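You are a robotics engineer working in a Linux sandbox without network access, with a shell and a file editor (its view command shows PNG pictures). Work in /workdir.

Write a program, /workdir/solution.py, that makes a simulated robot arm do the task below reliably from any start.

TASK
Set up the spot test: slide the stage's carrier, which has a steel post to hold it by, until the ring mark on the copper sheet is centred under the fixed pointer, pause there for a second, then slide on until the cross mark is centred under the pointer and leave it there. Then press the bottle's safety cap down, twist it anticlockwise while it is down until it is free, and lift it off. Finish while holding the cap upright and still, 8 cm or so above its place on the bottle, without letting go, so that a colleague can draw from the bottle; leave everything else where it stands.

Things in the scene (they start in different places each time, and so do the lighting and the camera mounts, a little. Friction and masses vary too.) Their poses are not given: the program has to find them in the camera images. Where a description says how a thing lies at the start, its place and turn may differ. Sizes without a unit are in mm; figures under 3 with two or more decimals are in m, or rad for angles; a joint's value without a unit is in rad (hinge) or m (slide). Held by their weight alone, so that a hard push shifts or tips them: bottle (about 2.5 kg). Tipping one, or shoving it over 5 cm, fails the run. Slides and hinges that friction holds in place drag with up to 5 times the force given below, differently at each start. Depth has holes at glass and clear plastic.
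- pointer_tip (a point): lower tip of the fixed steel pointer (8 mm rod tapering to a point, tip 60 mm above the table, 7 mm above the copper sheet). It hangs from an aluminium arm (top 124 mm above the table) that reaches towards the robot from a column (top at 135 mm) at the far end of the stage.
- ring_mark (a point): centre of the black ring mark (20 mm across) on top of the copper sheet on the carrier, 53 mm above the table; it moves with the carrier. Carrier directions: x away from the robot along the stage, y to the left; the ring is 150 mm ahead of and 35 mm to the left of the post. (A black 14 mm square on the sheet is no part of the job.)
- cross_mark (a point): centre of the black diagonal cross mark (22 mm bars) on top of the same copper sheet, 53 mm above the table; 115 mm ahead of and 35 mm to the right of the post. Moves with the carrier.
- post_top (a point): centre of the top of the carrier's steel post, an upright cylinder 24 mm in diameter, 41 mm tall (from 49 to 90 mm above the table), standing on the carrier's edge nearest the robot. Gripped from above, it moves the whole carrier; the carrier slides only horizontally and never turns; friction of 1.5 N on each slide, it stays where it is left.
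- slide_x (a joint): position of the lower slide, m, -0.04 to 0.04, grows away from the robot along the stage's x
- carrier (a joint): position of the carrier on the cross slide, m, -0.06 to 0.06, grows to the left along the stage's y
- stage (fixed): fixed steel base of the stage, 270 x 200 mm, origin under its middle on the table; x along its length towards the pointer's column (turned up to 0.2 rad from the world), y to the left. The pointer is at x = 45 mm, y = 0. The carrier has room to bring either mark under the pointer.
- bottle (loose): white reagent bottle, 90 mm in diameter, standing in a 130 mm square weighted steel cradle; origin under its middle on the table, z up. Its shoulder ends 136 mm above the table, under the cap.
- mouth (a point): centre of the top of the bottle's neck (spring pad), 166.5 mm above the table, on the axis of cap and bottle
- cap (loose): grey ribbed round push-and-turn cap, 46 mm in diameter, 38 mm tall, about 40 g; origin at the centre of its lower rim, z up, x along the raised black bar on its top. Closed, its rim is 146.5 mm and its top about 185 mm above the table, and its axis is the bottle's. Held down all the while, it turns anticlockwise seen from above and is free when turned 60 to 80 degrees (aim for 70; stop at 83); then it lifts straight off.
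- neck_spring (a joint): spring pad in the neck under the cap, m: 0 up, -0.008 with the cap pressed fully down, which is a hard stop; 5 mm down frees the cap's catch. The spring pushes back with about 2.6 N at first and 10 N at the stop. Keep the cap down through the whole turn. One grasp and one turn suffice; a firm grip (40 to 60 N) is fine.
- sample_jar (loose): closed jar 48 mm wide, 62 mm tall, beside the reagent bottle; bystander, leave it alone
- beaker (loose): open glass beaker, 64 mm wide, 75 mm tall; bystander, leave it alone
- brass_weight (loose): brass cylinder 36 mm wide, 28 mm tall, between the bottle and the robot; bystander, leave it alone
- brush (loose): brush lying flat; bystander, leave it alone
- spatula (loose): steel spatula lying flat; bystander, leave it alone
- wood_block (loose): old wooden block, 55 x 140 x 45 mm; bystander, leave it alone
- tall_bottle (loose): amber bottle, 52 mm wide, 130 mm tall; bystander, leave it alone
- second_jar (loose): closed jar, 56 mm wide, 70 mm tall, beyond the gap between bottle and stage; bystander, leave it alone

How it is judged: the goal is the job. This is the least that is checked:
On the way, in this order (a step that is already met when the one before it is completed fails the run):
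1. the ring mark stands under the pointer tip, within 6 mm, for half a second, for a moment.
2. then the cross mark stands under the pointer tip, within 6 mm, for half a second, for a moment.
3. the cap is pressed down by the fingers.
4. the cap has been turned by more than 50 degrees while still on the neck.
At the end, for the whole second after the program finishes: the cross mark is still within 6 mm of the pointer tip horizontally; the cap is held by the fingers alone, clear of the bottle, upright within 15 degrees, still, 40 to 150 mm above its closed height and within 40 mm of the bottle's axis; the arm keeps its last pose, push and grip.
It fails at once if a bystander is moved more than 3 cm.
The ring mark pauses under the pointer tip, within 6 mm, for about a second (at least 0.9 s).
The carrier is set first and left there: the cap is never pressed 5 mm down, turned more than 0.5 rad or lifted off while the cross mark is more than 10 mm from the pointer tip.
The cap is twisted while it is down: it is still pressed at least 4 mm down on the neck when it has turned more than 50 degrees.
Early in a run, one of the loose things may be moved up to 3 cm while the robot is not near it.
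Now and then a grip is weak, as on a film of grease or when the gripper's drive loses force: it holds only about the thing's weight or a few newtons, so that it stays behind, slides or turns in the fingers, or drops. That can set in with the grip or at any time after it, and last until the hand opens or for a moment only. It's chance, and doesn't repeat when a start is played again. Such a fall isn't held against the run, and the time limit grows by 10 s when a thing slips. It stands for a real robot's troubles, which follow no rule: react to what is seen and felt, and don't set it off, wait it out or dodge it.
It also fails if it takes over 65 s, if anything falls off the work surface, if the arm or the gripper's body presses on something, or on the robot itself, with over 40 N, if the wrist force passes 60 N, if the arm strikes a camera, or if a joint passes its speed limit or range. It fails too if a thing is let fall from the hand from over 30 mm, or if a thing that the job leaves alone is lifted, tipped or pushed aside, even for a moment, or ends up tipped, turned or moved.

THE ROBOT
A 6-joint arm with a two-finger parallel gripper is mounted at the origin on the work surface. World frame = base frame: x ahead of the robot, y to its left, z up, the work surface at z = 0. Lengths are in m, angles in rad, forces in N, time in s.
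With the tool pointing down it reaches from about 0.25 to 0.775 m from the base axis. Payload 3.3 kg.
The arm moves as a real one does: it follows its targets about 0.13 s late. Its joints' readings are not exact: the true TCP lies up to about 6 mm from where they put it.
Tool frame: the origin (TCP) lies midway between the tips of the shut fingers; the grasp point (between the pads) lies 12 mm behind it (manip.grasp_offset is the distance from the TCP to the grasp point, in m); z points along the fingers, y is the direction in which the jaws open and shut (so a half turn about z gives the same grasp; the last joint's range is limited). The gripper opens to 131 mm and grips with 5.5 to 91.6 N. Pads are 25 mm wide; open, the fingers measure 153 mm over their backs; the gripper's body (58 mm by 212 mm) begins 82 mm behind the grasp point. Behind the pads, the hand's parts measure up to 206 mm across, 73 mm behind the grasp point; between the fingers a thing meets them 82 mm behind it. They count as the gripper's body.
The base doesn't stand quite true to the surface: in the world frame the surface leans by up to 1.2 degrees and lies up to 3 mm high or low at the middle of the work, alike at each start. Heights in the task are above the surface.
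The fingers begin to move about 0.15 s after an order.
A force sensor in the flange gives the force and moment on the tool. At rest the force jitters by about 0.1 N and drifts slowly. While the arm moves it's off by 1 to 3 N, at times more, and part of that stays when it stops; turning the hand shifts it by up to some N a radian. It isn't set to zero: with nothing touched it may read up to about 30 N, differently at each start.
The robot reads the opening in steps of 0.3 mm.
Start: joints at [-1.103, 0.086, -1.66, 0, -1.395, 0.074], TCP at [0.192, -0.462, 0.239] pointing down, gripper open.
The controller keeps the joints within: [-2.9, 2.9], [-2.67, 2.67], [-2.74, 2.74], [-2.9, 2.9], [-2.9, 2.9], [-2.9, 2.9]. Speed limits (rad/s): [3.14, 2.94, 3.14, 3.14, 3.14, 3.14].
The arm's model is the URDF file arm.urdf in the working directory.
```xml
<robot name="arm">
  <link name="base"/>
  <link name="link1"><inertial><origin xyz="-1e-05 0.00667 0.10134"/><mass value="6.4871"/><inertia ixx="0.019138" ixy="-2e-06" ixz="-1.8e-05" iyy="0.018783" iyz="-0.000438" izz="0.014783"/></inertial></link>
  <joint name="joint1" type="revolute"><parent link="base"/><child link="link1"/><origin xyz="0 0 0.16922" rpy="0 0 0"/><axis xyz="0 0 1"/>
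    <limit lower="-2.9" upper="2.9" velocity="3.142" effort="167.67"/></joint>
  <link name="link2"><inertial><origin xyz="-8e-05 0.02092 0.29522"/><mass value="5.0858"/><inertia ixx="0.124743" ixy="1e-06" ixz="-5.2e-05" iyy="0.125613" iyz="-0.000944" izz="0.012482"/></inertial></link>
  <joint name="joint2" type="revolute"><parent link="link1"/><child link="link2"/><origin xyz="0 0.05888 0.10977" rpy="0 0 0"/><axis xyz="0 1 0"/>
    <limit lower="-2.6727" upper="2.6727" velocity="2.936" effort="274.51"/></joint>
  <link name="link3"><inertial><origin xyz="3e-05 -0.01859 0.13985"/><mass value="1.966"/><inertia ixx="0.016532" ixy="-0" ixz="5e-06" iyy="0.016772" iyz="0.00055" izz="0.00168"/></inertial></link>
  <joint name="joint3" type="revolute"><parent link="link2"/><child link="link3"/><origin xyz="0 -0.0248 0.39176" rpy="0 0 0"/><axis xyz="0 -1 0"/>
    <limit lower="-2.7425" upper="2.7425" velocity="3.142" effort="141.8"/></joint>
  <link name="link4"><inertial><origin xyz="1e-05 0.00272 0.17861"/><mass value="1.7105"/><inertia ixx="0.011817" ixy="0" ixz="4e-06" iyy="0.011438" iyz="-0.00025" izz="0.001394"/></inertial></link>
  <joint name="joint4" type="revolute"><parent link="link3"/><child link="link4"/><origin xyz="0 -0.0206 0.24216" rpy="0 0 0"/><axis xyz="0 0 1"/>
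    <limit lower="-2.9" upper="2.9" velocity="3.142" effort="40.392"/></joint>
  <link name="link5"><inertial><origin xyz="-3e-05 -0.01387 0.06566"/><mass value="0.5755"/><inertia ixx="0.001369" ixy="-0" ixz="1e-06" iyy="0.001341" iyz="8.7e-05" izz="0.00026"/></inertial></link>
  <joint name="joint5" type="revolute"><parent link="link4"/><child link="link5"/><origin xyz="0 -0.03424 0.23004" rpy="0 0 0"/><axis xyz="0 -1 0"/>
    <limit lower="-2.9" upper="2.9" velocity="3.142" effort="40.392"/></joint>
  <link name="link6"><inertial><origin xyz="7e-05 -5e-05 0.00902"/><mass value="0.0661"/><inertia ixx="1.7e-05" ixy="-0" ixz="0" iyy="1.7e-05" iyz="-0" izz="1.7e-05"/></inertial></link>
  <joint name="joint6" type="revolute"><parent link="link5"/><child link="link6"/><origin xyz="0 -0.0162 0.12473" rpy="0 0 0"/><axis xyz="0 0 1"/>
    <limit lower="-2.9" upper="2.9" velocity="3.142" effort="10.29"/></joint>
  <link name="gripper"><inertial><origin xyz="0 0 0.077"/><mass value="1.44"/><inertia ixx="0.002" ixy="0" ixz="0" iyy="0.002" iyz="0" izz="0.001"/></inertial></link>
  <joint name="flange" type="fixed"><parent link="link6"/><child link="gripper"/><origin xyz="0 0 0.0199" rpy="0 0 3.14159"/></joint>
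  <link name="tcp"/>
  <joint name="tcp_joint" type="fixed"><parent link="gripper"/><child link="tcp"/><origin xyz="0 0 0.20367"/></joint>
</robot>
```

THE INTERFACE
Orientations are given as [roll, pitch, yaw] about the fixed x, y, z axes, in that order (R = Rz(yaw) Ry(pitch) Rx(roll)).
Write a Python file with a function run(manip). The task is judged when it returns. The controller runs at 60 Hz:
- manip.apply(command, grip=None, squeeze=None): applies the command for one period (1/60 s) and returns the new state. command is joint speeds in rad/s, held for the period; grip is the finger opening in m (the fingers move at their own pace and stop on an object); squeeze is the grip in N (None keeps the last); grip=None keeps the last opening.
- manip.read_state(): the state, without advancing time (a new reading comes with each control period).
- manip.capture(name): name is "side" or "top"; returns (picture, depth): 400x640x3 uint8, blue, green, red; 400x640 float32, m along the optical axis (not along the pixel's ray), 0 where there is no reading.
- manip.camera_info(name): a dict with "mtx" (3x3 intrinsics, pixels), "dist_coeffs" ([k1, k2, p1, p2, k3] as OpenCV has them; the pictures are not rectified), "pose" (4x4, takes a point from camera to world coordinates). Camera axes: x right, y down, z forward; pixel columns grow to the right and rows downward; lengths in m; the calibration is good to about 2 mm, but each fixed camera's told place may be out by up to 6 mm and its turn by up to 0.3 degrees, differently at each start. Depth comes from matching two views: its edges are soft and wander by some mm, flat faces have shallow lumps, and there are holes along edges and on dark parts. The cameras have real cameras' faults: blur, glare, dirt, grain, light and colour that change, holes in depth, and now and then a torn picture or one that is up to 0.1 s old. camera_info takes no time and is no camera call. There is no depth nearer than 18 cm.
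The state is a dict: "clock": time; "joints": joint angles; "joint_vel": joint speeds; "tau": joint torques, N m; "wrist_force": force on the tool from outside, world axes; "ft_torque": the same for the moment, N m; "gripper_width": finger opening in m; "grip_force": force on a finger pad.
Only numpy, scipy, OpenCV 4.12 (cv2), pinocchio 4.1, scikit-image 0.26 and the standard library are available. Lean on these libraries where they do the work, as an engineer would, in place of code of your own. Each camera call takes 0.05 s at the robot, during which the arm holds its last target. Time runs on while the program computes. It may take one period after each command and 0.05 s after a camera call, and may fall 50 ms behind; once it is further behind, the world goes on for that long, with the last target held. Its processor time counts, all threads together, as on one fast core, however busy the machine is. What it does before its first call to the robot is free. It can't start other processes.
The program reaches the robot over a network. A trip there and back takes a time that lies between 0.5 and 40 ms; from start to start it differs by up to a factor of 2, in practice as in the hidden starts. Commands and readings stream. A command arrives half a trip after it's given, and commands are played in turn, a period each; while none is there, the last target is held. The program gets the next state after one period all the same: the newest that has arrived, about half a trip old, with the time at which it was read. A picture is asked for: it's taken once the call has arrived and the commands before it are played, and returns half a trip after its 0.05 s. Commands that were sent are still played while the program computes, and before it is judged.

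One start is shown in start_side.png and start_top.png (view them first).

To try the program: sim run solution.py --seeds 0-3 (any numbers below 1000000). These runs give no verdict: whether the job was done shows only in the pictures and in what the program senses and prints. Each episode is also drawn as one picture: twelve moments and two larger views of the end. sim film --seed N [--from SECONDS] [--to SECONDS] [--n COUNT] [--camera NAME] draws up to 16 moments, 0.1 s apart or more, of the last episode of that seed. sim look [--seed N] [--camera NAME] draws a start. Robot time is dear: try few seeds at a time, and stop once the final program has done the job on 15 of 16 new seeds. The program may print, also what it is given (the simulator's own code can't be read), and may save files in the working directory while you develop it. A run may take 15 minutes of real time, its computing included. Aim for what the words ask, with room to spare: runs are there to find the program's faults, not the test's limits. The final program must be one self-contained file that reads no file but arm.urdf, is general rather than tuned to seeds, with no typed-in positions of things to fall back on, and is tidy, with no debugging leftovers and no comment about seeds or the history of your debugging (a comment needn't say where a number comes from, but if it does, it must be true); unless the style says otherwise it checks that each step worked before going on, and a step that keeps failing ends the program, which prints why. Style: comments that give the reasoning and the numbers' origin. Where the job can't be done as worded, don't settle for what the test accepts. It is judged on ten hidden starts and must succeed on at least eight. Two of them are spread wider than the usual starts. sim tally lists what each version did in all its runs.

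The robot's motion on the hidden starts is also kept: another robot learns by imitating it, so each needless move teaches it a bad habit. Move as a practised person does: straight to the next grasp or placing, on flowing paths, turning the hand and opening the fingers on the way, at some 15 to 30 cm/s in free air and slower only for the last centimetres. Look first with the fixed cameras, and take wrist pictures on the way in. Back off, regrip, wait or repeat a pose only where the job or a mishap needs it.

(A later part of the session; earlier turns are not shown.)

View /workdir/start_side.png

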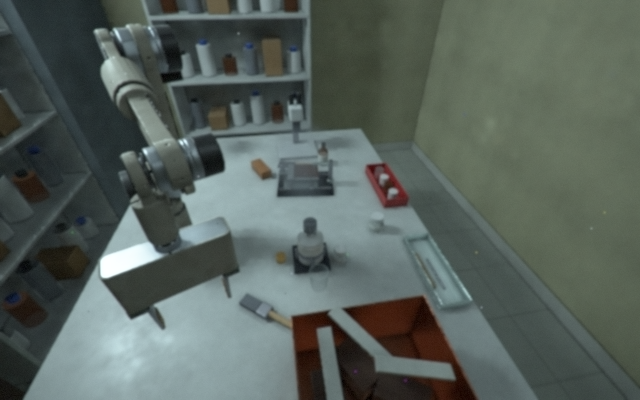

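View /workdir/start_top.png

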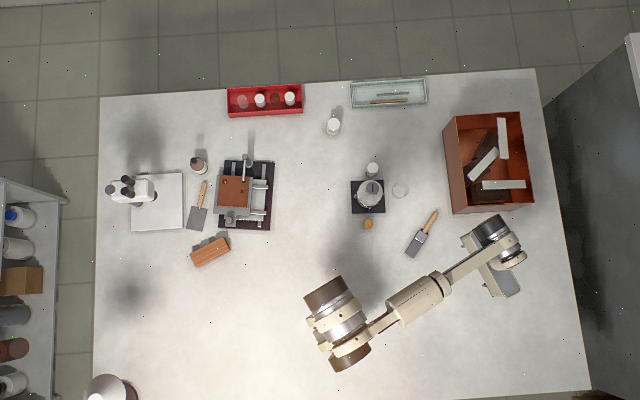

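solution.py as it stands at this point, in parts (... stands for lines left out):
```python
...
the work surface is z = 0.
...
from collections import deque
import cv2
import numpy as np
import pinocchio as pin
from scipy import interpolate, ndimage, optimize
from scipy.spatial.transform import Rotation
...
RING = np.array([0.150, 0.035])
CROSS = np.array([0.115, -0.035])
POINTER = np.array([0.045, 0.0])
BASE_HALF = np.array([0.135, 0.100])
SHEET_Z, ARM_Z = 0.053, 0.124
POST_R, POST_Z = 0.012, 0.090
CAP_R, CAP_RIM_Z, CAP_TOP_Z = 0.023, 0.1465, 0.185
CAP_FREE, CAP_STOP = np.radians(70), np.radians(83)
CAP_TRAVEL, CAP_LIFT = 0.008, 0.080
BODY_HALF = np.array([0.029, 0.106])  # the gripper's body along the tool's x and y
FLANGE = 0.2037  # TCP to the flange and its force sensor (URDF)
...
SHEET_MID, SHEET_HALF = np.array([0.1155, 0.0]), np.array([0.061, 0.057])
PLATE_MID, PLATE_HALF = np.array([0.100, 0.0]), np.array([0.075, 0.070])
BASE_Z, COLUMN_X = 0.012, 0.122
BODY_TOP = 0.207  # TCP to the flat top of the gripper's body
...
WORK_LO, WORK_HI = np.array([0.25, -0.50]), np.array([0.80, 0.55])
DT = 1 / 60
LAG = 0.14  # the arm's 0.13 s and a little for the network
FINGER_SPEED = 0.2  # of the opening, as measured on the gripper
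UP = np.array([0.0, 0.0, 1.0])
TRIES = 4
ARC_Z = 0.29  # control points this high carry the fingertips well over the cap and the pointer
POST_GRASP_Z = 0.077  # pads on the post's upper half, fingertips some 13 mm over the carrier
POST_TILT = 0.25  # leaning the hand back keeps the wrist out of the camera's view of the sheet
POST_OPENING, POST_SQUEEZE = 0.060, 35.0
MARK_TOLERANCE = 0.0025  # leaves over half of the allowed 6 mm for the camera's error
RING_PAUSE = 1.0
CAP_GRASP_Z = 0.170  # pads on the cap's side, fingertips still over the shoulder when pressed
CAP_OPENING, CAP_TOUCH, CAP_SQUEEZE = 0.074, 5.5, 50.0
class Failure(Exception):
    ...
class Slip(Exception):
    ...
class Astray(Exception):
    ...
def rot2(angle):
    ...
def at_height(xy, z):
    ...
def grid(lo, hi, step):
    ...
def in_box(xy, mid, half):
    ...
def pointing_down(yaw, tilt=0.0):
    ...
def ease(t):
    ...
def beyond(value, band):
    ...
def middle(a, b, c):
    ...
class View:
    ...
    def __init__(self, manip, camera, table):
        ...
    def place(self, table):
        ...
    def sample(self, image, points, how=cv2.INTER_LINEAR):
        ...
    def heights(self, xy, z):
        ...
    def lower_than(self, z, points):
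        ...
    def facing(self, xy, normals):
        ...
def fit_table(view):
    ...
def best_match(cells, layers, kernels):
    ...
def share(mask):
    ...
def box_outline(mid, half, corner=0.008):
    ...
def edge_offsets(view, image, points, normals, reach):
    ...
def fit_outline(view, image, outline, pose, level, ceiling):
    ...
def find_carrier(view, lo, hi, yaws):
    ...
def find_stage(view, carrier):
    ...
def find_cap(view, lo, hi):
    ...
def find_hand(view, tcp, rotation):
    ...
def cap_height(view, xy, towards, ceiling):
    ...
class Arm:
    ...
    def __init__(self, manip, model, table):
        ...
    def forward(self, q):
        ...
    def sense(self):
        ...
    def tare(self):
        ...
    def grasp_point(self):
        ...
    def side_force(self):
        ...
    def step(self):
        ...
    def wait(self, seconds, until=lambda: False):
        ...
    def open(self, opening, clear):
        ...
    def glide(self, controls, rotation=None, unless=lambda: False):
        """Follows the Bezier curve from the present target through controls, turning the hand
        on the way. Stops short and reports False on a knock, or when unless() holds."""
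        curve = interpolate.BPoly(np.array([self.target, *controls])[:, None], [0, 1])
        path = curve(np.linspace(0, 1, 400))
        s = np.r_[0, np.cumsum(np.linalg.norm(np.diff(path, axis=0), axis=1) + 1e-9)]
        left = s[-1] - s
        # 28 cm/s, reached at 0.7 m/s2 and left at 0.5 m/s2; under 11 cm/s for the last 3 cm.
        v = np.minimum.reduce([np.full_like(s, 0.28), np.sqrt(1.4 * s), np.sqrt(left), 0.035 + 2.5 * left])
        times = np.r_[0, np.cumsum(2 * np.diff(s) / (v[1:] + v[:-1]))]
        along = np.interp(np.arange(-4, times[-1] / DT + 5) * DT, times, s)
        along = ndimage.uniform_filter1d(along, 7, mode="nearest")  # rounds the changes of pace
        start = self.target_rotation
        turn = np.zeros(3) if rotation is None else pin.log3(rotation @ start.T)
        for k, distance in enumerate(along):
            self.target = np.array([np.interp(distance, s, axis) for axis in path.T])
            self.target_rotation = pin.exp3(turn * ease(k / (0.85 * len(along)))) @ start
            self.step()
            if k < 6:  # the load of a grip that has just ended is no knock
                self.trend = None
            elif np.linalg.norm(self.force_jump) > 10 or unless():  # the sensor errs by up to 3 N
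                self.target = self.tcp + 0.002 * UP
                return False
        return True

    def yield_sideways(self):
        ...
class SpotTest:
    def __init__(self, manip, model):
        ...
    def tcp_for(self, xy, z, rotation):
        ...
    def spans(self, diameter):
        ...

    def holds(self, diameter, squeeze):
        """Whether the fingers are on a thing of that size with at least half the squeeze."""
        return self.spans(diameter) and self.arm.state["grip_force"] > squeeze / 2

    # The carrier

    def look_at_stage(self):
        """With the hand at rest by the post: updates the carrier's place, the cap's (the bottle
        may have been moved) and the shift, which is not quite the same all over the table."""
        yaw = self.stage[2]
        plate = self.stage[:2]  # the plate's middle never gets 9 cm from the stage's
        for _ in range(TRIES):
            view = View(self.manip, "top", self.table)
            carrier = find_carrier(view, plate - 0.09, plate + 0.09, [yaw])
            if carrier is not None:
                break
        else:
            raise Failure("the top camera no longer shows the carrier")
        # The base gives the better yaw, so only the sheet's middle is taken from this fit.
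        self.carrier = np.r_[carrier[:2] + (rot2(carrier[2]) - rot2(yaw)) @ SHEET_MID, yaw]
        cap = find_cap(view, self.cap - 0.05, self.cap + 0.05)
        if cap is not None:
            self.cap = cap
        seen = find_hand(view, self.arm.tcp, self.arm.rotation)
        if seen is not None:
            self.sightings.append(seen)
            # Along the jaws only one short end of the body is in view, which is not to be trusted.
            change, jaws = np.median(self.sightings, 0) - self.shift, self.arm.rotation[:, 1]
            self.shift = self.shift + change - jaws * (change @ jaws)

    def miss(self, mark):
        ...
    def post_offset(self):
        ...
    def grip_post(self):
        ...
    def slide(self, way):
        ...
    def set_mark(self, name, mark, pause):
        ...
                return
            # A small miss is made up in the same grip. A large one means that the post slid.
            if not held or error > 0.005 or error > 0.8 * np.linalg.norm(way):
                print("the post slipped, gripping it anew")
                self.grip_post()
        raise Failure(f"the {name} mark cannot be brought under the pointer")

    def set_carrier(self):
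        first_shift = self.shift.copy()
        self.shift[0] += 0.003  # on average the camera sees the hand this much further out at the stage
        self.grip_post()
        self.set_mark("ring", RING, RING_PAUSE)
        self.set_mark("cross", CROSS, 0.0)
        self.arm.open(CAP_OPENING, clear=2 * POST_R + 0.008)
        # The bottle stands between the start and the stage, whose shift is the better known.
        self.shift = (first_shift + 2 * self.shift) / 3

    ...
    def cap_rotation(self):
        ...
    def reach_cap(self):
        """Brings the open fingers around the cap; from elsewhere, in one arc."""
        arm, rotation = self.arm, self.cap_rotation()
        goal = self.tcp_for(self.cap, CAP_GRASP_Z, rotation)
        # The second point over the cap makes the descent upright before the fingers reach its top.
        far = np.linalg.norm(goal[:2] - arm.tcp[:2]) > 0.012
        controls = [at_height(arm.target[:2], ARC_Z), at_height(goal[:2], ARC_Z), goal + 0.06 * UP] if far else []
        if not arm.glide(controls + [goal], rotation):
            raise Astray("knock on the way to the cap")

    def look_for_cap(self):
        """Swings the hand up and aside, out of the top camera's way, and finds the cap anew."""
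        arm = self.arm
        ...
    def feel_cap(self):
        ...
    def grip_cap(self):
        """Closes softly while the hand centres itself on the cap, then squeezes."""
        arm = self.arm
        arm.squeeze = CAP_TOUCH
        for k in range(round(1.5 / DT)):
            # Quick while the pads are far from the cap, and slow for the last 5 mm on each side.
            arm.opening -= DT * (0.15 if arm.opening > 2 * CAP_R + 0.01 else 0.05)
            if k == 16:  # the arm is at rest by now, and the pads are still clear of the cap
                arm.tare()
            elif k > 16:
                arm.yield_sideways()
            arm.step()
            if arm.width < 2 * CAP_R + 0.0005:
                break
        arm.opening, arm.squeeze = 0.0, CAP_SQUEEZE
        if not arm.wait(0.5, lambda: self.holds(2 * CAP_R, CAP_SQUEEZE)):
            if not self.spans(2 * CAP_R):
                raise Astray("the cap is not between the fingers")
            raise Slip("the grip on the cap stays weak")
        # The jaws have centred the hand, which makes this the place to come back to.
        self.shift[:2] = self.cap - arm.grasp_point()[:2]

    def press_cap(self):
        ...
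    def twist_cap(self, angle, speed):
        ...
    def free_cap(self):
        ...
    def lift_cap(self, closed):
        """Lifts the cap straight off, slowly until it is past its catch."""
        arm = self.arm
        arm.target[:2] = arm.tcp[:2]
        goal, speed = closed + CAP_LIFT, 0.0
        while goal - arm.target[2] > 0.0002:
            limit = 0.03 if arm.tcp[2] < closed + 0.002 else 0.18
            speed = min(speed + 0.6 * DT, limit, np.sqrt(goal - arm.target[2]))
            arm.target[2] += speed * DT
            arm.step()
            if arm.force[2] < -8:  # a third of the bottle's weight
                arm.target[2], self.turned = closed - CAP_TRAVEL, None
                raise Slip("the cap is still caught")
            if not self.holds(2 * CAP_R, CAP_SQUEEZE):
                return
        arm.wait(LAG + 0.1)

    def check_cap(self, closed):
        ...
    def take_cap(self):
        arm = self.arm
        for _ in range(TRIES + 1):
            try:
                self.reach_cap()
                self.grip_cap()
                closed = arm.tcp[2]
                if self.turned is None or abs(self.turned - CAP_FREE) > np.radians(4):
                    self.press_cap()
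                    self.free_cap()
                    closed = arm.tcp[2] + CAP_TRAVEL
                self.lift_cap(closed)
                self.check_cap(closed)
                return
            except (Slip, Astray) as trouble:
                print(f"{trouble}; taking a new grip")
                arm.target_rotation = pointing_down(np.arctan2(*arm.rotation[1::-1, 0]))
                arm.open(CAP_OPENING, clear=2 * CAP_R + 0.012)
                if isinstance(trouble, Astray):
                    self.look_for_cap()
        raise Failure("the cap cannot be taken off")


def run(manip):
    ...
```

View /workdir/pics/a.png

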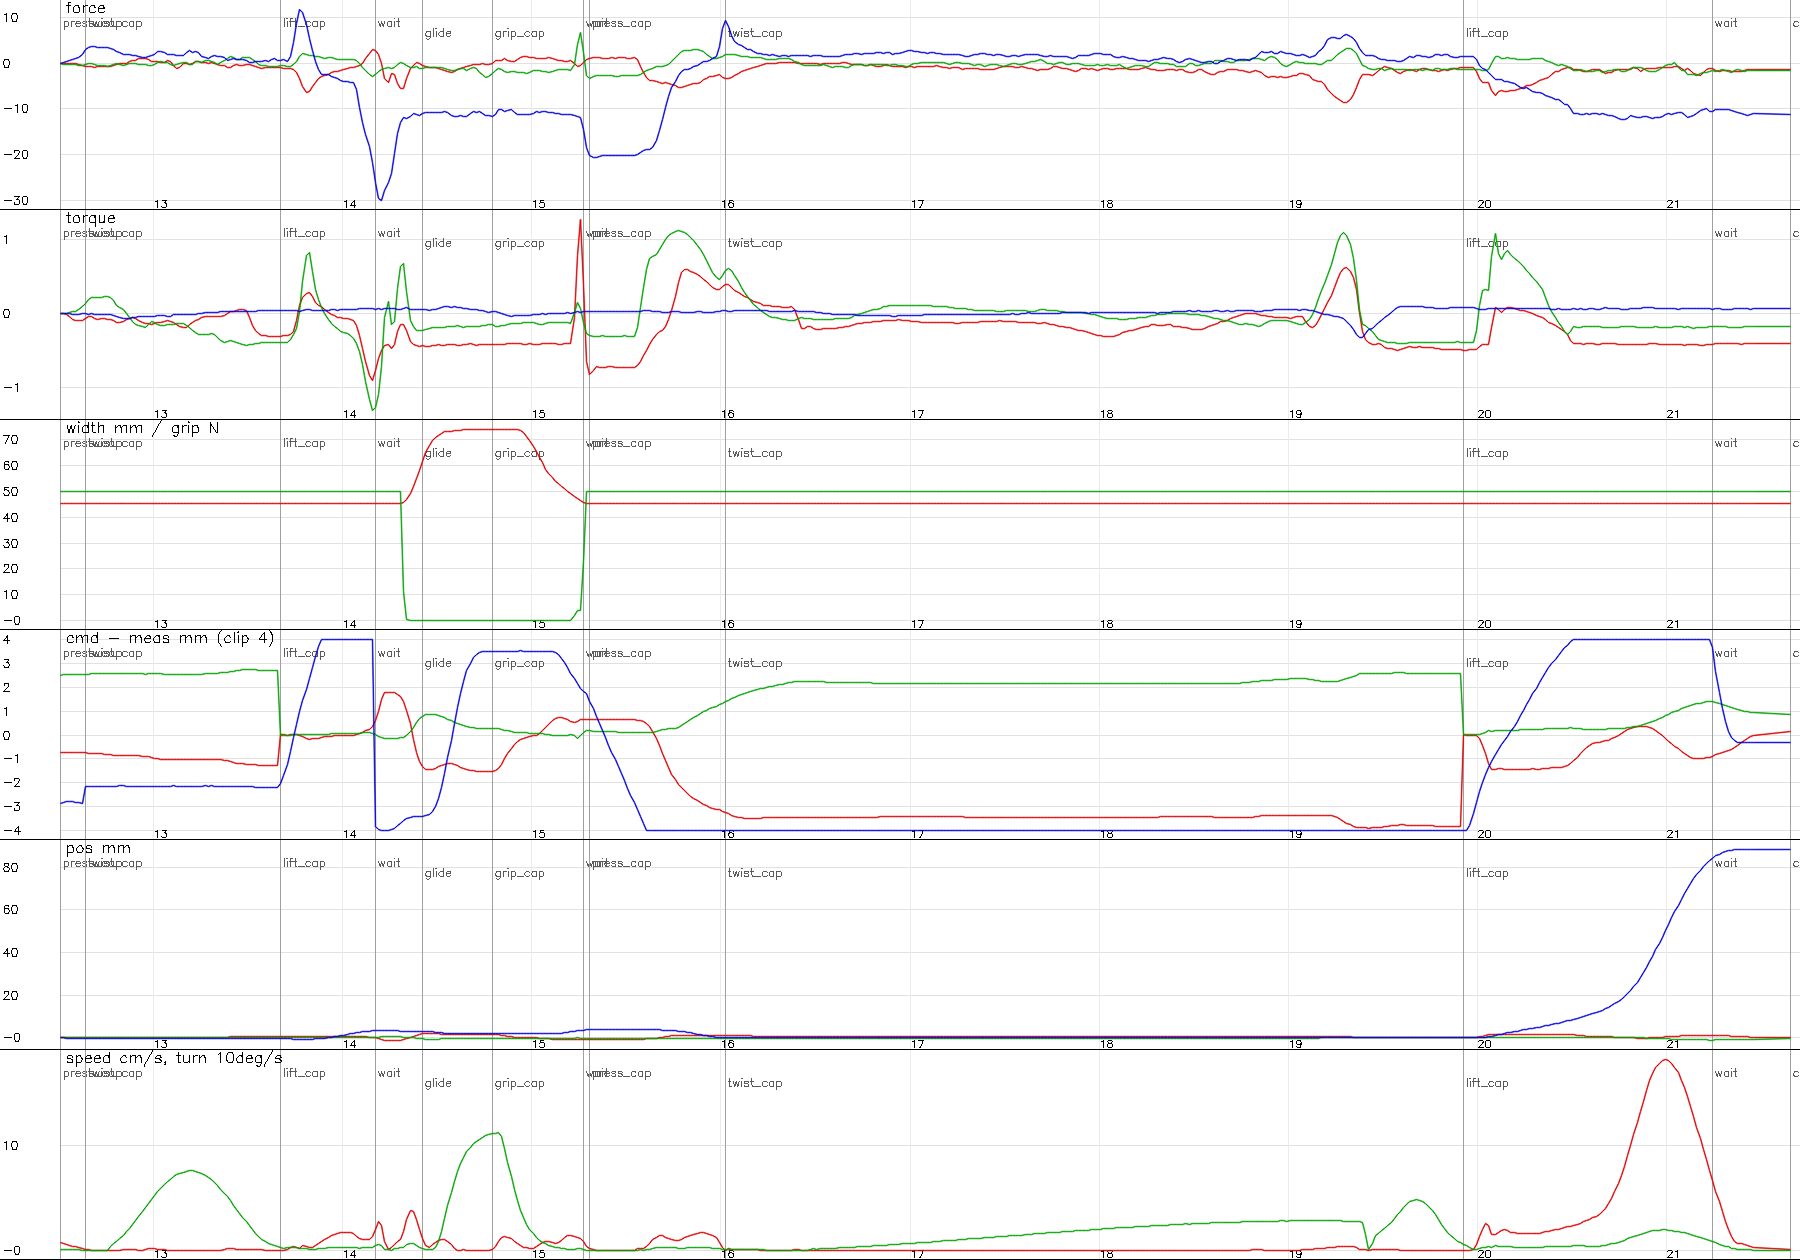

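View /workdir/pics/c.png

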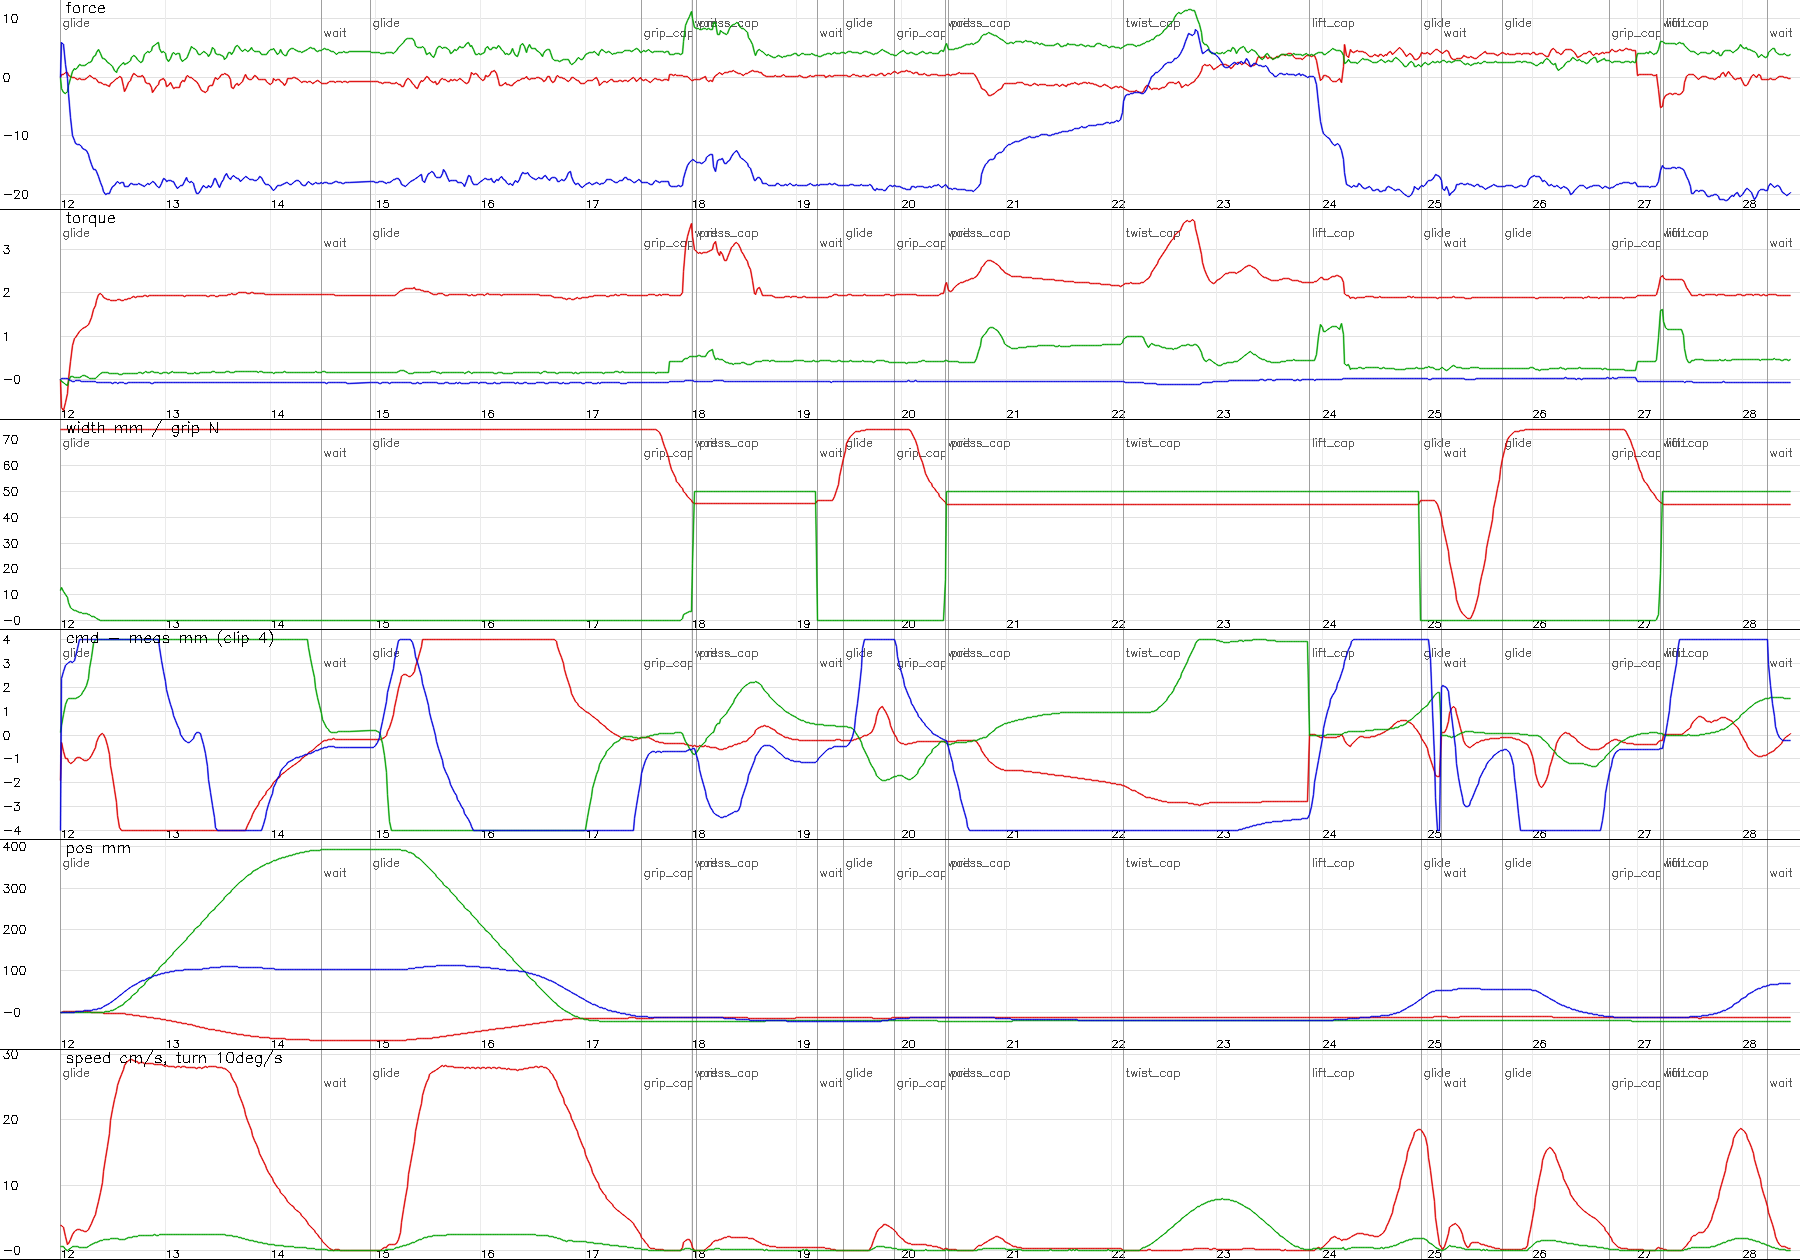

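```bash
cd /workdir; python3 - <<'E'
s=open('solution.py').read()
def rep(a,b):
    global s
    assert s.count(a)==1,a
    s=s.replace(a,b)
rep('''        along = np.interp(np.arange(-4, times[-1] / DT + 5) * DT, times, s)
        along = ndimage.uniform_filter1d(along, 7, mode="nearest")  # rounds the changes of pace
        start = self.target_rotation
        turn = np.zeros(3) if rotation is None else pin.log3(rotation @ start.T)
''','''        start = self.target_rotation
        turn = np.zeros(3) if rotation is None else pin.log3(rotation @ start.T)
        times *= max(1.0, 1.5 * np.linalg.norm(turn) / times[-1])  # turns at under 1.5 rad/s
        along = np.interp(np.arange(-4, times[-1] / DT + 5) * DT, times, s)
        along = ndimage.uniform_filter1d(along, 7, mode="nearest")  # rounds the changes of pace
''')
rep('''        arm.target[:2] = arm.tcp[:2]
        goal, speed = closed + CAP_LIFT, 0.0
''','''        axis, goal, speed = arm.tcp[:2].copy(), closed + CAP_LIFT, 0.0
''')
rep('''            arm.target[2] += speed * DT
''','''            arm.target[2] += speed * DT
            # Yielding has left the target some mm beside the hand, which would drift there once free.
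            arm.target[:2] += (axis - arm.target[:2]) * DT / 0.25
''')
a=s.index("    def look_at_stage");b=s.index("        cap = find_cap(view, self.cap - 0.05")
s=s[:a]+'''    def see_carrier(self, view):
        """Updates the carrier's place from a top view. Reports False if it is hidden."""
        # The slides keep the plate's middle within 9 cm of the stage's.
        middle, yaw = self.stage[:2], self.stage[2]
        carrier = find_carrier(view, middle - 0.09, middle + 0.09, [yaw])
        if carrier is not None:
            # The base gives the better yaw, so only the sheet's middle is taken from this fit.
            self.carrier = np.r_[carrier[:2] + (rot2(carrier[2]) - rot2(yaw)) @ SHEET_MID, yaw]
        return carrier is not None

    def look_at_stage(self):
        """With the hand at rest by the post: updates the carrier's place, the cap's (the bottle
        may have been moved) and the shift, which is not quite the same all over the table."""
        for _ in range(TRIES):
            view = View(self.manip, "top", self.table)
            if self.see_carrier(view):
                break
        else:
            raise Failure("the top camera no longer shows the carrier")
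'''.replace("middle, yaw =","centre, yaw =").replace("middle - 0.09, middle + 0.09","centre - 0.09, centre + 0.09")+s[b:]
rep('''        self.set_mark("cross", CROSS, 0.0)
        self.arm.open(CAP_OPENING, clear=2 * POST_R + 0.008)
''','''        self.leave_on_cross()
''')
rep('''    def set_carrier(self):
''','''    def leave_on_cross(self):
        self.set_mark("cross", CROSS, 0.0)
        self.arm.open(CAP_OPENING, clear=2 * POST_R + 0.008)

    def cross_has_moved(self):
        if not self.see_carrier(View(self.manip, "top", self.table)):
            print("the arm hides the carrier; going by the last look at it")
        error = np.linalg.norm(self.miss(CROSS))
        print(f"cross mark left {1000 * error:.1f} mm from the pointer")
        return error > MARK_TOLERANCE + 0.0015

    def set_carrier(self):
''')
rep('''            raise Astray("knock on the way to the cap")
''','''            raise Astray("knock on the way to the cap")
        # The pads come in to 7 mm from the cap while the arm comes to rest.
        arm.opening, arm.squeeze = 2 * CAP_R + 0.014, CAP_TOUCH
        arm.step()
''')
rep('''        arm.squeeze = CAP_TOUCH
        for k in range(round(1.5 / DT)):
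            # Quick while the pads are far from the cap, and slow for the last 5 mm on each side.
            arm.opening -= DT * (0.15 if arm.opening > 2 * CAP_R + 0.01 else 0.05)
            if k == 16:  # the arm is at rest by now, and the pads are still clear of the cap
                arm.tare()
            elif k > 16:
''','''        for k in range(round(1.0 / DT)):
            arm.opening = max(arm.opening - 0.06 * DT, 0.0)  # slow, so as not to knock the bottle
            if k == 8:  # the fingers follow 0.15 s late, so the pads are still clear of the cap
                arm.tare()
            elif k > 8:
''')
rep('''                self.reach_cap()
                self.grip_cap()
''','''                self.reach_cap()
                if self.cross_has_moved():
                    arm.glide([arm.target + 0.06 * UP])
                    self.grip_post()
                    self.leave_on_cross()
                    continue
                self.grip_cap()
''')
open('solution.py','w').write(s)
E
cat solution.py harness.py > dev.py; sim run dev.py --seeds 20-23 | grep -vE "drawn|look_at|slide "; sed -n '/^# -* moving/,$p' solution.py
```

```text
seed 20: ran (18.32 s, 0.23 s of it while the program computed)
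  peaks (forces smoothed over 0.04 s; joint_speed as a share of its limit): {'wrist_N': 23.96, 'joint_speed': 0.44}
  printed:
    t0 0.57 stage [ 0.548  0.202 -0.283] car [ 0.452  0.215 -0.289] cap [ 0.4616 -0.2873] shift [ 1.9 -0.7 10.8]
    ring mark 1.0 mm from the pointer
    cross mark 1.0 mm from the pointer
    cross mark left 0.8 mm from the pointer
     12.58 grip_cap None contact w 47.0 side [-1.5  7.3 -0. ] Fz 3.2
     13.38 press_cap None cap-hand [ 0.1 -0.2  7.1] F [-1.   3.2 12.9] side [-0.5  2.9] Mz 0.01
     15.15 twist_cap None turned 70 Fz 14.9 21.6 side max 6.2 Mz -0.23 xy [ 0.8 -0.7  0. ]
     16.65 lift_cap None
    cap held 80 mm above its place
    bottle moved mm [-0.1  0.1]
    data/r022_9755.pkl cap [ 0.4615 -0.2874]
seed 21: ran (18.71 s, 0.23 s of it while the program computed)
  peaks (forces smoothed over 0.04 s; joint_speed as a share of its limit): {'wrist_N': 15.75, 'joint_speed': 0.44}
  printed:
    t0 0.55 stage [ 0.531  0.235 -0.22 ] car [ 0.463  0.304 -0.214] cap [ 0.591  -0.1364] shift [4.6 8.8 4.6]
    ring mark 0.8 mm from the pointer
    cross mark 1.2 mm from the pointer
    cross mark left 1.8 mm from the pointer
     13.05 grip_cap None contact w 48.8 side [-0.9  5.9  0. ] Fz 4.0
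     13.73 press_cap None cap-hand [ 0.1 -0.2  6.2] F [-1.1  1.3 12.6] side [-1.4  1.9] Mz 0.00
     15.50 twist_cap None turned 70 Fz 11.8 16.0 side max 3.0 Mz -0.18 xy [ 0.6 -0.2 -0.1]
     17.05 lift_cap None
    cap held 79 mm above its place
    bottle moved mm [-1.1  2.5]
    data/r024_9944.pkl cap [ 0.5909 -0.1365]
seed 22: ran (17.89 s, 0.23 s of it while the program computed)
  peaks (forces smoothed over 0.04 s; joint_speed as a share of its limit): {'wrist_N': 24.13, 'joint_speed': 0.44}
  printed:
    t0 0.57 stage [ 0.528  0.091 -0.193] car [ 0.447  0.162 -0.186] cap [ 0.6436 -0.1405] shift [-3.7 -1.4  1.3]
    ring mark 0.6 mm from the pointer
    cross mark 0.7 mm from the pointer
    cross mark left 0.6 mm from the pointer
     12.26 grip_cap None contact w 49.7 side [-0.4  6.4  0. ] Fz 3.9
     12.89 press_cap None cap-hand [ 0.1 -0.1  5.8] F [-1.1  5.2 12.1] side [-0.7  5.6] Mz 0.03
     14.66 twist_cap None turned 70 Fz 9.4 12.1 side max 5.3 Mz -0.02 xy [ 0.6 -0.2 -0.6]
     16.23 lift_cap None
    cap held 78 mm above its place
    bottle moved mm [-1.5  1.7]
    data/r023_9825.pkl cap [ 0.6442 -0.1406]
seed 23: ran (18.22 s, 0.38 s of it while the program computed)
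  peaks (forces smoothed over 0.04 s; joint_speed as a share of its limit): {'wrist_N': 18.49, 'joint_speed': 0.44}
  printed:
    t0 0.57 stage [ 0.584  0.14  -0.324] car [ 0.523  0.206 -0.323] cap [ 0.4982 -0.1354] shift [-2.9 -4.1  0.8]
    ring mark 0.6 mm from the pointer
    cross mark 0.8 mm from the pointer
    cross mark left 0.6 mm from the pointer
     12.54 grip_cap None contact w 47.3 side [-1.4  6.5  0. ] Fz 4.2
     13.22 press_cap None cap-hand [ 0.  -0.2  6.7] F [-2.1  2.8 12.2] side [-2.1  3.2] Mz 0.01
     14.99 twist_cap None turned 70 Fz 13.0 18.2 side max 4.5 Mz -0.41 xy [ 0.7 -0.1 -0.1]
     16.51 lift_cap None
    cap held 79 mm above its place
    bottle moved mm [-1. -0.]
    data/r021_9719.pkl cap [ 0.4983 -0.1354]
4 run
# ------------------------------------------------------------------------------ moving


class Arm:
    """Holds a target pose for the TCP and streams it to the joints, one period a step."""

    def __init__(self, manip, model, table):
        self.manip, self.model, self.data = manip, model, model.createData()
        self.frame = model.getFrameId("tcp")
        self.table = pin.SE3(table)
        self.state = manip.read_state()
        self.q = np.array(self.state["joints"], float)
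        self.opening, self.squeeze = None, None
        self.recent = deque(maxlen=6)
        self.zero, self.trend = np.zeros((2, 3)), None
        self.sense()
        self.target, self.target_rotation = self.tcp.copy(), self.rotation.copy()

    def forward(self, q):
        pin.framesForwardKinematics(self.model, self.data, q)
        return self.data.oMf[self.frame].copy()

    def sense(self):
        tool = self.forward(np.asarray(self.state["joints"], float))
        # Much of the sensor's offset turns with the hand, so its readings are kept in tool axes.
        self.recent.append(np.array([self.state["wrist_force"], self.state["ft_torque"]]) @ tool.rotation)
        tool = self.table.actInv(tool)
        self.tcp, self.rotation = tool.translation.copy(), tool.rotation.copy()
        self.clock, self.width = self.state["clock"], self.state["gripper_width"]
        load = np.mean(list(self.recent)[-2:], 0)
        self.force, self.moment = (load - self.zero) @ self.rotation.T
        # The rest of it drifts as the hand turns, so a contact on the move is told by how far
        # the load has jumped from its mean over the last 0.4 s.
        self.trend = load if self.trend is None else self.trend + (load - self.trend) * DT / 0.4
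        self.force_jump, self.moment_jump = (load - self.trend) @ self.rotation.T

    def tare(self):
        self.zero = np.mean(self.recent, 0)
        self.force, self.moment = np.zeros((2, 3))

    def grasp_point(self):
        return self.tcp - self.manip.grasp_offset * self.rotation[:, 2]

    def side_force(self):
        """The sideways force on the pads, taken from the moment, which is far less noisy."""
        return np.cross(self.moment, self.rotation[:, 2]) / (FLANGE - self.manip.grasp_offset)

    def step(self):
        goal = self.table * pin.SE3(self.target_rotation, self.target)
        q = self.q.copy()
        for _ in range(2):
            tool = self.forward(q)
            error = np.r_[goal.translation - tool.translation, pin.log3(goal.rotation @ tool.rotation.T)]
            jac = pin.computeFrameJacobian(self.model, self.data, q, self.frame, pin.LOCAL_WORLD_ALIGNED)
            q += np.linalg.solve(jac.T @ jac + 1e-5 * np.eye(6), jac.T @ error)
        q = np.clip(q, self.model.lowerPositionLimit + 0.05, self.model.upperPositionLimit - 0.05)
        speeds = (q - self.q) / DT
        speeds /= max(1.0, np.abs(speeds).max() / 2.0)  # two thirds of the joints' limit
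        self.q += speeds * DT
        self.state = self.manip.apply(speeds, self.opening, self.squeeze)
        self.sense()

    def wait(self, seconds, until=lambda: False):
        """Holds the target for that long, or until the condition is met, which it reports."""
        for _ in range(round(seconds / DT)):
            if until():
                return True
            self.step()
        return until()

    def open(self, opening, clear):
        """Opens the fingers, and returns as soon as they are wider than clear."""
        self.opening = opening
        if not self.wait(2.0, lambda: self.width > clear):
            raise Failure("the fingers do not open")

    def glide(self, controls, rotation=None, unless=lambda: False):
        """Follows the Bezier curve from the present target through controls, turning the hand
        on the way. Stops short and reports False on a knock, or when unless() holds."""
        curve = interpolate.BPoly(np.array([self.target, *controls])[:, None], [0, 1])
        path = curve(np.linspace(0, 1, 400))
        s = np.r_[0, np.cumsum(np.linalg.norm(np.diff(path, axis=0), axis=1) + 1e-9)]
        left = s[-1] - s
        # 28 cm/s, reached at 0.7 m/s2 and left at 0.5 m/s2; under 11 cm/s for the last 3 cm.
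        v = np.minimum.reduce([np.full_like(s, 0.28), np.sqrt(1.4 * s), np.sqrt(left), 0.035 + 2.5 * left])
        times = np.r_[0, np.cumsum(2 * np.diff(s) / (v[1:] + v[:-1]))]
        start = self.target_rotation
        turn = np.zeros(3) if rotation is None else pin.log3(rotation @ start.T)
        times *= max(1.0, 1.5 * np.linalg.norm(turn) / times[-1])  # turns at under 1.5 rad/s
        along = np.interp(np.arange(-4, times[-1] / DT + 5) * DT, times, s)
        along = ndimage.uniform_filter1d(along, 7, mode="nearest")  # rounds the changes of pace
        for k, distance in enumerate(along):
            self.target = np.array([np.interp(distance, s, axis) for axis in path.T])
            self.target_rotation = pin.exp3(turn * ease(k / (0.85 * len(along)))) @ start
            self.step()
            if k < 6:  # the load of a grip that has just ended is no knock
                self.trend = None
            elif np.linalg.norm(self.force_jump) > 10 or unless():  # the sensor errs by up to 3 N
                self.target = self.tcp + 0.002 * UP
                return False
        return True

    def yield_sideways(self):
        """Lets the target drift with the side force, so that the hand follows the cap's axis."""
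        self.target[:2] += 0.0015 * DT * beyond(self.side_force()[:2], 1.5)


# ------------------------------------------------------------------------------ the job


class SpotTest:
    def __init__(self, manip, model):
        self.manip = manip
        view = View(manip, "top", np.eye(4))
        self.table = fit_table(view)
        view.place(self.table)
        self.arm = Arm(manip, model, self.table)
        self.sightings = []  # the shifts seen while the hand was by the post
        self.turned = 0.0  # how far the cap has been turned; None when that is unknown
        for _ in range(TRIES):
            self.carrier = find_carrier(view, WORK_LO, WORK_HI, np.arange(-1.0, 1.01, 0.1))
            self.stage = None if self.carrier is None else find_stage(view, self.carrier)
            self.cap = find_cap(view, WORK_LO, WORK_HI)
            self.shift = find_hand(view, self.arm.tcp, self.arm.rotation)
            missing = [name for name, found in (("stage", self.stage), ("cap", self.cap), ("hand", self.shift))
                       if found is None]
            if not missing:
                return
            view = View(manip, "top", self.table)
        raise Failure("the top camera does not show the " + " or the ".join(missing))

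    def tcp_for(self, xy, z, rotation):
        """The TCP target that puts the grasp point where the camera sees xy, at height z."""
        return at_height(xy, z) - self.shift + self.manip.grasp_offset * rotation[:, 2]

    def spans(self, diameter):
        return abs(self.arm.width - diameter) < 0.0025

    def holds(self, diameter, squeeze):
        """Whether the fingers are on a thing of that size with at least half the squeeze."""
        return self.spans(diameter) and self.arm.state["grip_force"] > squeeze / 2

    # The carrier

    def see_carrier(self, view):
        """Updates the carrier's place from a top view. Reports False if it is hidden."""
        # The slides keep the plate's middle within 9 cm of the stage's.
        centre, yaw = self.stage[:2], self.stage[2]
        carrier = find_carrier(view, centre - 0.09, centre + 0.09, [yaw])
        if carrier is not None:
            # The base gives the better yaw, so only the sheet's middle is taken from this fit.
            self.carrier = np.r_[carrier[:2] + (rot2(carrier[2]) - rot2(yaw)) @ SHEET_MID, yaw]
        return carrier is not None

    def look_at_stage(self):
        """With the hand at rest by the post: updates the carrier's place, the cap's (the bottle
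        may have been moved) and the shift, which is not quite the same all over the table."""
        for _ in range(TRIES):
            view = View(self.manip, "top", self.table)
            if self.see_carrier(view):
                break
        else:
            raise Failure("the top camera no longer shows the carrier")
        cap = find_cap(view, self.cap - 0.05, self.cap + 0.05)
        if cap is not None:
            self.cap = cap
        seen = find_hand(view, self.arm.tcp, self.arm.rotation)
        if seen is not None:
            self.sightings.append(seen)
            # Along the jaws only one short end of the body is in view, which is not to be trusted.
            change, jaws = np.median(self.sightings, 0) - self.shift, self.arm.rotation[:, 1]
            self.shift = self.shift + change - jaws * (change @ jaws)

    def miss(self, mark):
        """The way from a mark to the pointer."""
        return self.stage[:2] + rot2(self.stage[2]) @ (POINTER - mark) - self.carrier[:2]

    def post_offset(self):
        """Where the post stands from the grasp point, across the pads and along the jaws."""
        return (self.carrier[:2] - (self.arm.grasp_point() + self.shift)[:2]) @ rot2(self.stage[2])

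    def grip_post(self):
        arm, rotation = self.arm, pointing_down(self.stage[2], POST_TILT)
        for _ in range(TRIES):
            goal = self.tcp_for(self.carrier[:2], POST_GRASP_Z, rotation)
            if arm.tcp[2] > POST_Z:
                # From afar, stay above the cap until over the stage, and come straight down.
                far = np.linalg.norm(goal[:2] - arm.tcp[:2]) > 0.1
                arm.opening = POST_OPENING
                controls = [at_height(goal[:2], ARC_Z), goal + 0.08 * UP] if far else [goal + 0.04 * UP]
                arrived = arm.glide(controls + [goal], rotation)
            else:
                # Beside the post after a slip: open wide enough to pass it, and shift over.
                opening = min(POST_OPENING + 2 * abs(self.post_offset()[1]), 0.13)
                arm.open(opening, clear=opening - 0.02)
                arrived = arm.glide([goal], rotation)
            if arrived:
                arm.wait(0.05)
                arm.opening, arm.squeeze = 0.0, POST_SQUEEZE
                arm.wait(0.12)  # the arm comes to rest before the fingers start
                arm.tare()
                if arm.wait(0.2 + arm.width / FINGER_SPEED, lambda: self.holds(2 * POST_R, POST_SQUEEZE)):
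                    # The jaws have drawn the post to their middle, which shows the shift along them.
                    self.look_at_stage()
                    self.shift[:2] += rot2(self.stage[2])[:, 1] * self.post_offset()[1]
                    return
            print("no firm grip on the post" if arrived else "knock on the way to the post")
            if not arrived:
                arm.glide([arm.target + 0.04 * UP])
            self.look_at_stage()
        raise Failure("the post cannot be gripped")

    def slide(self, way):
        """Moves the gripped post by way. Reports False if the grip is lost."""
        arm = self.arm
        duration = 0.35 + 2.4 * np.sqrt(np.linalg.norm(way))  # peaks at 15 cm/s over 8 cm
        start, origin, extra = arm.tcp[:2].copy(), arm.target[:2].copy(), np.zeros(2)
        for t in np.arange(DT, duration + 0.7, DT):
            # Under load the arm stops some mm short. The joints show it, so push on by that
            # much, leaving out whatever a lag within 0.04 s of the usual one would explain.
            done = (arm.tcp[:2] - start) @ way / (way @ way + 1e-12)
            due = np.clip(done, *ease((t - LAG + np.array([-0.04, 0.04])) / duration))
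            behind = start + way * due - arm.tcp[:2]
            if t > duration + LAG and behind @ way <= 0.0008 * np.linalg.norm(way):
                break
            extra = np.clip(extra + 4.0 * DT * beyond(behind, 0.0002), -0.01, 0.01)
            arm.target[:2] = origin + way * ease(t / duration) + extra
            # The carrier cannot rise or sink, so the hand must.
            arm.target[2] += 0.0004 * DT * beyond(arm.force[2], 6.0)
            arm.step()
            if np.linalg.norm(arm.force[:2]) > 30:  # the drag is at most 7.5 N a slide
                arm.target = arm.tcp.copy()
                return False
            if not self.holds(2 * POST_R, POST_SQUEEZE):
                arm.wait(LAG)
                return False
        return True

    def set_mark(self, name, mark, pause):
        """Slides until the camera shows the mark under the pointer, and rests there for pause."""
        arm = self.arm
        for _ in range(2 * TRIES):
            way = self.miss(mark)
            held = self.slide(way)
            arrival = arm.clock
            self.look_at_stage()
            error = np.linalg.norm(self.miss(mark))
            print(f"{name} mark {1000 * error:.1f} mm from the pointer")
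            if error < MARK_TOLERANCE:
                arm.wait(pause, lambda: arm.clock >= arrival + pause)
                return
            # A small miss is made up in the same grip. A large one means that the post slid.
            if not held or error > 0.005 or error > 0.8 * np.linalg.norm(way):
                print("the post slipped, gripping it anew")
                self.grip_post()
        raise Failure(f"the {name} mark cannot be brought under the pointer")

    def leave_on_cross(self):
        self.set_mark("cross", CROSS, 0.0)
        self.arm.open(CAP_OPENING, clear=2 * POST_R + 0.008)

    def cross_has_moved(self):
        if not self.see_carrier(View(self.manip, "top", self.table)):
            print("the arm hides the carrier; going by the last look at it")
        error = np.linalg.norm(self.miss(CROSS))
        print(f"cross mark left {1000 * error:.1f} mm from the pointer")
        return error > MARK_TOLERANCE + 0.0015

    def set_carrier(self):
        first_shift = self.shift.copy()
        self.shift[0] += 0.003  # on average the camera sees the hand this much further out at the stage
        self.grip_post()
        self.set_mark("ring", RING, RING_PAUSE)
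        self.leave_on_cross()
        # The bottle stands between the start and the stage, whose shift is the better known.
        self.shift = (first_shift + 2 * self.shift) / 3

    # The cap

    def cap_rotation(self):
        """The hand's orientation for the cap as far as it is turned. It is chosen so that the
        twist ends with the cap in the side camera's sight, between the fingers."""
        sight = self.cap - self.manip.camera_info("side")["pose"][:2, 3]
        return pointing_down(np.arctan2(sight[1], sight[0]) - CAP_FREE + (self.turned or 0.0))

    def reach_cap(self):
        """Brings the open fingers around the cap; from elsewhere, in one arc."""
        arm, rotation = self.arm, self.cap_rotation()
        goal = self.tcp_for(self.cap, CAP_GRASP_Z, rotation)
        # The second point over the cap makes the descent upright before the fingers reach its top.
        far = np.linalg.norm(goal[:2] - arm.tcp[:2]) > 0.012
        controls = [at_height(arm.target[:2], ARC_Z), at_height(goal[:2], ARC_Z), goal + 0.06 * UP] if far else []
        if not arm.glide(controls + [goal], rotation):
            raise Astray("knock on the way to the cap")
        # The pads come in to 7 mm from the cap while the arm comes to rest.
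        arm.opening, arm.squeeze = 2 * CAP_R + 0.014, CAP_TOUCH
        arm.step()

    def look_for_cap(self):
        """Swings the hand up and aside, out of the top camera's way, and finds the cap anew."""
        arm = self.arm
        aside = at_height(rot2(0.6) @ self.cap, 0.27)
        arm.glide([at_height(arm.target[:2], ARC_Z), aside])
        arm.wait(2 * LAG)
        cap = find_cap(View(self.manip, "top", self.table), self.cap - 0.08, self.cap + 0.08)
        if cap is None:
            raise Failure("the cap is no longer on the bottle")
        self.cap = cap

    def feel_cap(self):
        """One period with the cap in the fingers and on the neck."""
        arm = self.arm
        arm.yield_sideways()
        arm.step()
        if not self.holds(2 * CAP_R, CAP_SQUEEZE):
            raise Slip("the grip on the cap gave way")

    def grip_cap(self):
        """Closes softly while the hand centres itself on the cap, then squeezes."""
        arm = self.arm
        for k in range(round(1.0 / DT)):
            arm.opening = max(arm.opening - 0.06 * DT, 0.0)  # slow, so as not to knock the bottle
            if k == 8:  # the fingers follow 0.15 s late, so the pads are still clear of the cap
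                arm.tare()
            elif k > 8:
                arm.yield_sideways()
            arm.step()
            if arm.width < 2 * CAP_R + 0.0005:
                break
        arm.opening, arm.squeeze = 0.0, CAP_SQUEEZE
        if not arm.wait(0.5, lambda: self.holds(2 * CAP_R, CAP_SQUEEZE)):
            if not self.spans(2 * CAP_R):
                raise Astray("the cap is not between the fingers")
            raise Slip("the grip on the cap stays weak")
        # The jaws have centred the hand, which makes this the place to come back to.
        self.shift[:2] = self.cap - arm.grasp_point()[:2]

    def press_cap(self):
        """Presses the cap onto its stop, where the force passes the spring's 10 N. That is 8 mm
        down, or less for a part-turned cap, which its catch keeps from coming right up."""
        arm = self.arm
        closed = arm.tcp[2]
        for _ in range(round(2.5 / DT)):
            depth, force = closed - arm.tcp[2], arm.force[2]
            if depth > 0.0105:
                raise Slip("the fingers slid down the cap")
            if force > (12 if depth > 0.0065 else 15):
                arm.target[2] += 0.005 * LAG  # takes back what the arm has yet to follow
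                return
            arm.target[2] -= DT * (0.018 if closed - arm.target[2] < CAP_TRAVEL else 0.005)
            self.feel_cap()
        raise Astray("the cap does not go down")

    def twist_cap(self, angle, speed):
        """Turns the pressed cap by angle, or as far as its stop, keeping self.turned up to date."""
        arm = self.arm
        start, origin, before = arm.rotation, arm.target_rotation, self.turned
        duration = max(1.875 * abs(angle) / speed, 0.4)  # minimum jerk peaks at 1.875 times its mean
        for t in np.arange(DT, duration + LAG, DT):
            arm.target_rotation = pin.exp3(UP * angle * ease(t / duration)) @ origin
            arm.target[2] += 0.0004 * DT * beyond(arm.force[2] - 15, 3.0)  # 12 to 18 N: on the stop
            self.feel_cap()
            turned = pin.log3(arm.rotation @ start.T)[2]
            if before is not None:
                self.turned = before + turned
            if arm.force[2] < 6.3:  # the spring's force with the cap only 4 mm down
                raise Slip("the cap came up in the fingers")
            if angle > 0 and -arm.moment_jump[2] > 0.25:  # it takes about 0.1 N m to turn
                arm.target_rotation = pin.exp3(UP * turned) @ origin
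                self.turned = CAP_STOP
                return

    def free_cap(self):
        if self.turned is None:
            # How far the cap went is unknown, so feel slowly for its stop and measure from there.
            self.twist_cap(CAP_STOP + 0.2, 0.5)
            if self.turned is None:
                raise Slip("the cap turned in the fingers")
        else:
            self.twist_cap(CAP_FREE - self.turned, 1.4)
        if self.turned == CAP_STOP:
            self.twist_cap(CAP_FREE - CAP_STOP, 1.0)

    def lift_cap(self, closed):
        """Lifts the cap straight off, slowly until it is past its catch."""
        arm = self.arm
        axis, goal, speed = arm.tcp[:2].copy(), closed + CAP_LIFT, 0.0
        while goal - arm.target[2] > 0.0002:
            limit = 0.03 if arm.tcp[2] < closed + 0.002 else 0.18
            speed = min(speed + 0.6 * DT, limit, np.sqrt(goal - arm.target[2]))
            arm.target[2] += speed * DT
            # Yielding has left the target some mm beside the hand, which would drift there once free.
            arm.target[:2] += (axis - arm.target[:2]) * DT / 0.25
            arm.step()
            if arm.force[2] < -8:  # a third of the bottle's weight
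                arm.target[2], self.turned = closed - CAP_TRAVEL, None
                raise Slip("the cap is still caught")
            if not self.holds(2 * CAP_R, CAP_SQUEEZE):
                return
        arm.wait(LAG + 0.1)

    def check_cap(self, closed):
        """Makes sure that the lifted cap is held firmly and has not slid down the pads."""
        arm = self.arm
        if self.holds(2 * CAP_R, CAP_SQUEEZE):
            view = View(self.manip, "side", np.eye(4))
            view.place(fit_table(view))
            expected = CAP_TOP_Z + arm.tcp[2] - closed
            seen = cap_height(view, self.cap, np.arctan2(*arm.rotation[1::-1, 0]), expected + 0.02)
            arm.step()
            if self.holds(2 * CAP_R, CAP_SQUEEZE) and (seen is None or seen > expected - 0.008):
                print("cap held", "out of the side camera's sight" if seen is None
                      else f"{1000 * (seen - CAP_TOP_Z):.0f} mm above its place")
                return
        # If it is still in the fingers, it goes back on the neck, where they can let go of it.
        if self.spans(2 * CAP_R):
            arm.glide([at_height(arm.target[:2], closed)], unless=lambda: not self.spans(2 * CAP_R))
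            arm.wait(LAG)
        raise Slip("the cap slid in the fingers")

    def take_cap(self):
        arm = self.arm
        for _ in range(TRIES + 1):
            try:
                self.reach_cap()
                if self.cross_has_moved():
                    arm.glide([arm.target + 0.06 * UP])
                    self.grip_post()
                    self.leave_on_cross()
                    continue
                self.grip_cap()
                closed = arm.tcp[2]
                if self.turned is None or abs(self.turned - CAP_FREE) > np.radians(4):
                    self.press_cap()
                    self.free_cap()
                    closed = arm.tcp[2] + CAP_TRAVEL
                self.lift_cap(closed)
                self.check_cap(closed)
                return
            except (Slip, Astray) as trouble:
                print(f"{trouble}; taking a new grip")
                arm.target_rotation = pointing_down(np.arctan2(*arm.rotation[1::-1, 0]))
                arm.open(CAP_OPENING, clear=2 * CAP_R + 0.012)
                if isinstance(trouble, Astray):
                    self.look_for_cap()
        raise Failure("the cap cannot be taken off")


def run(manip):
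    model = pin.buildModelFromUrdf("arm.urdf")
    try:
        job = SpotTest(manip, model)
        job.set_carrier()
        job.take_cap()
    except Failure as reason:
        print("stopped:", reason)
```

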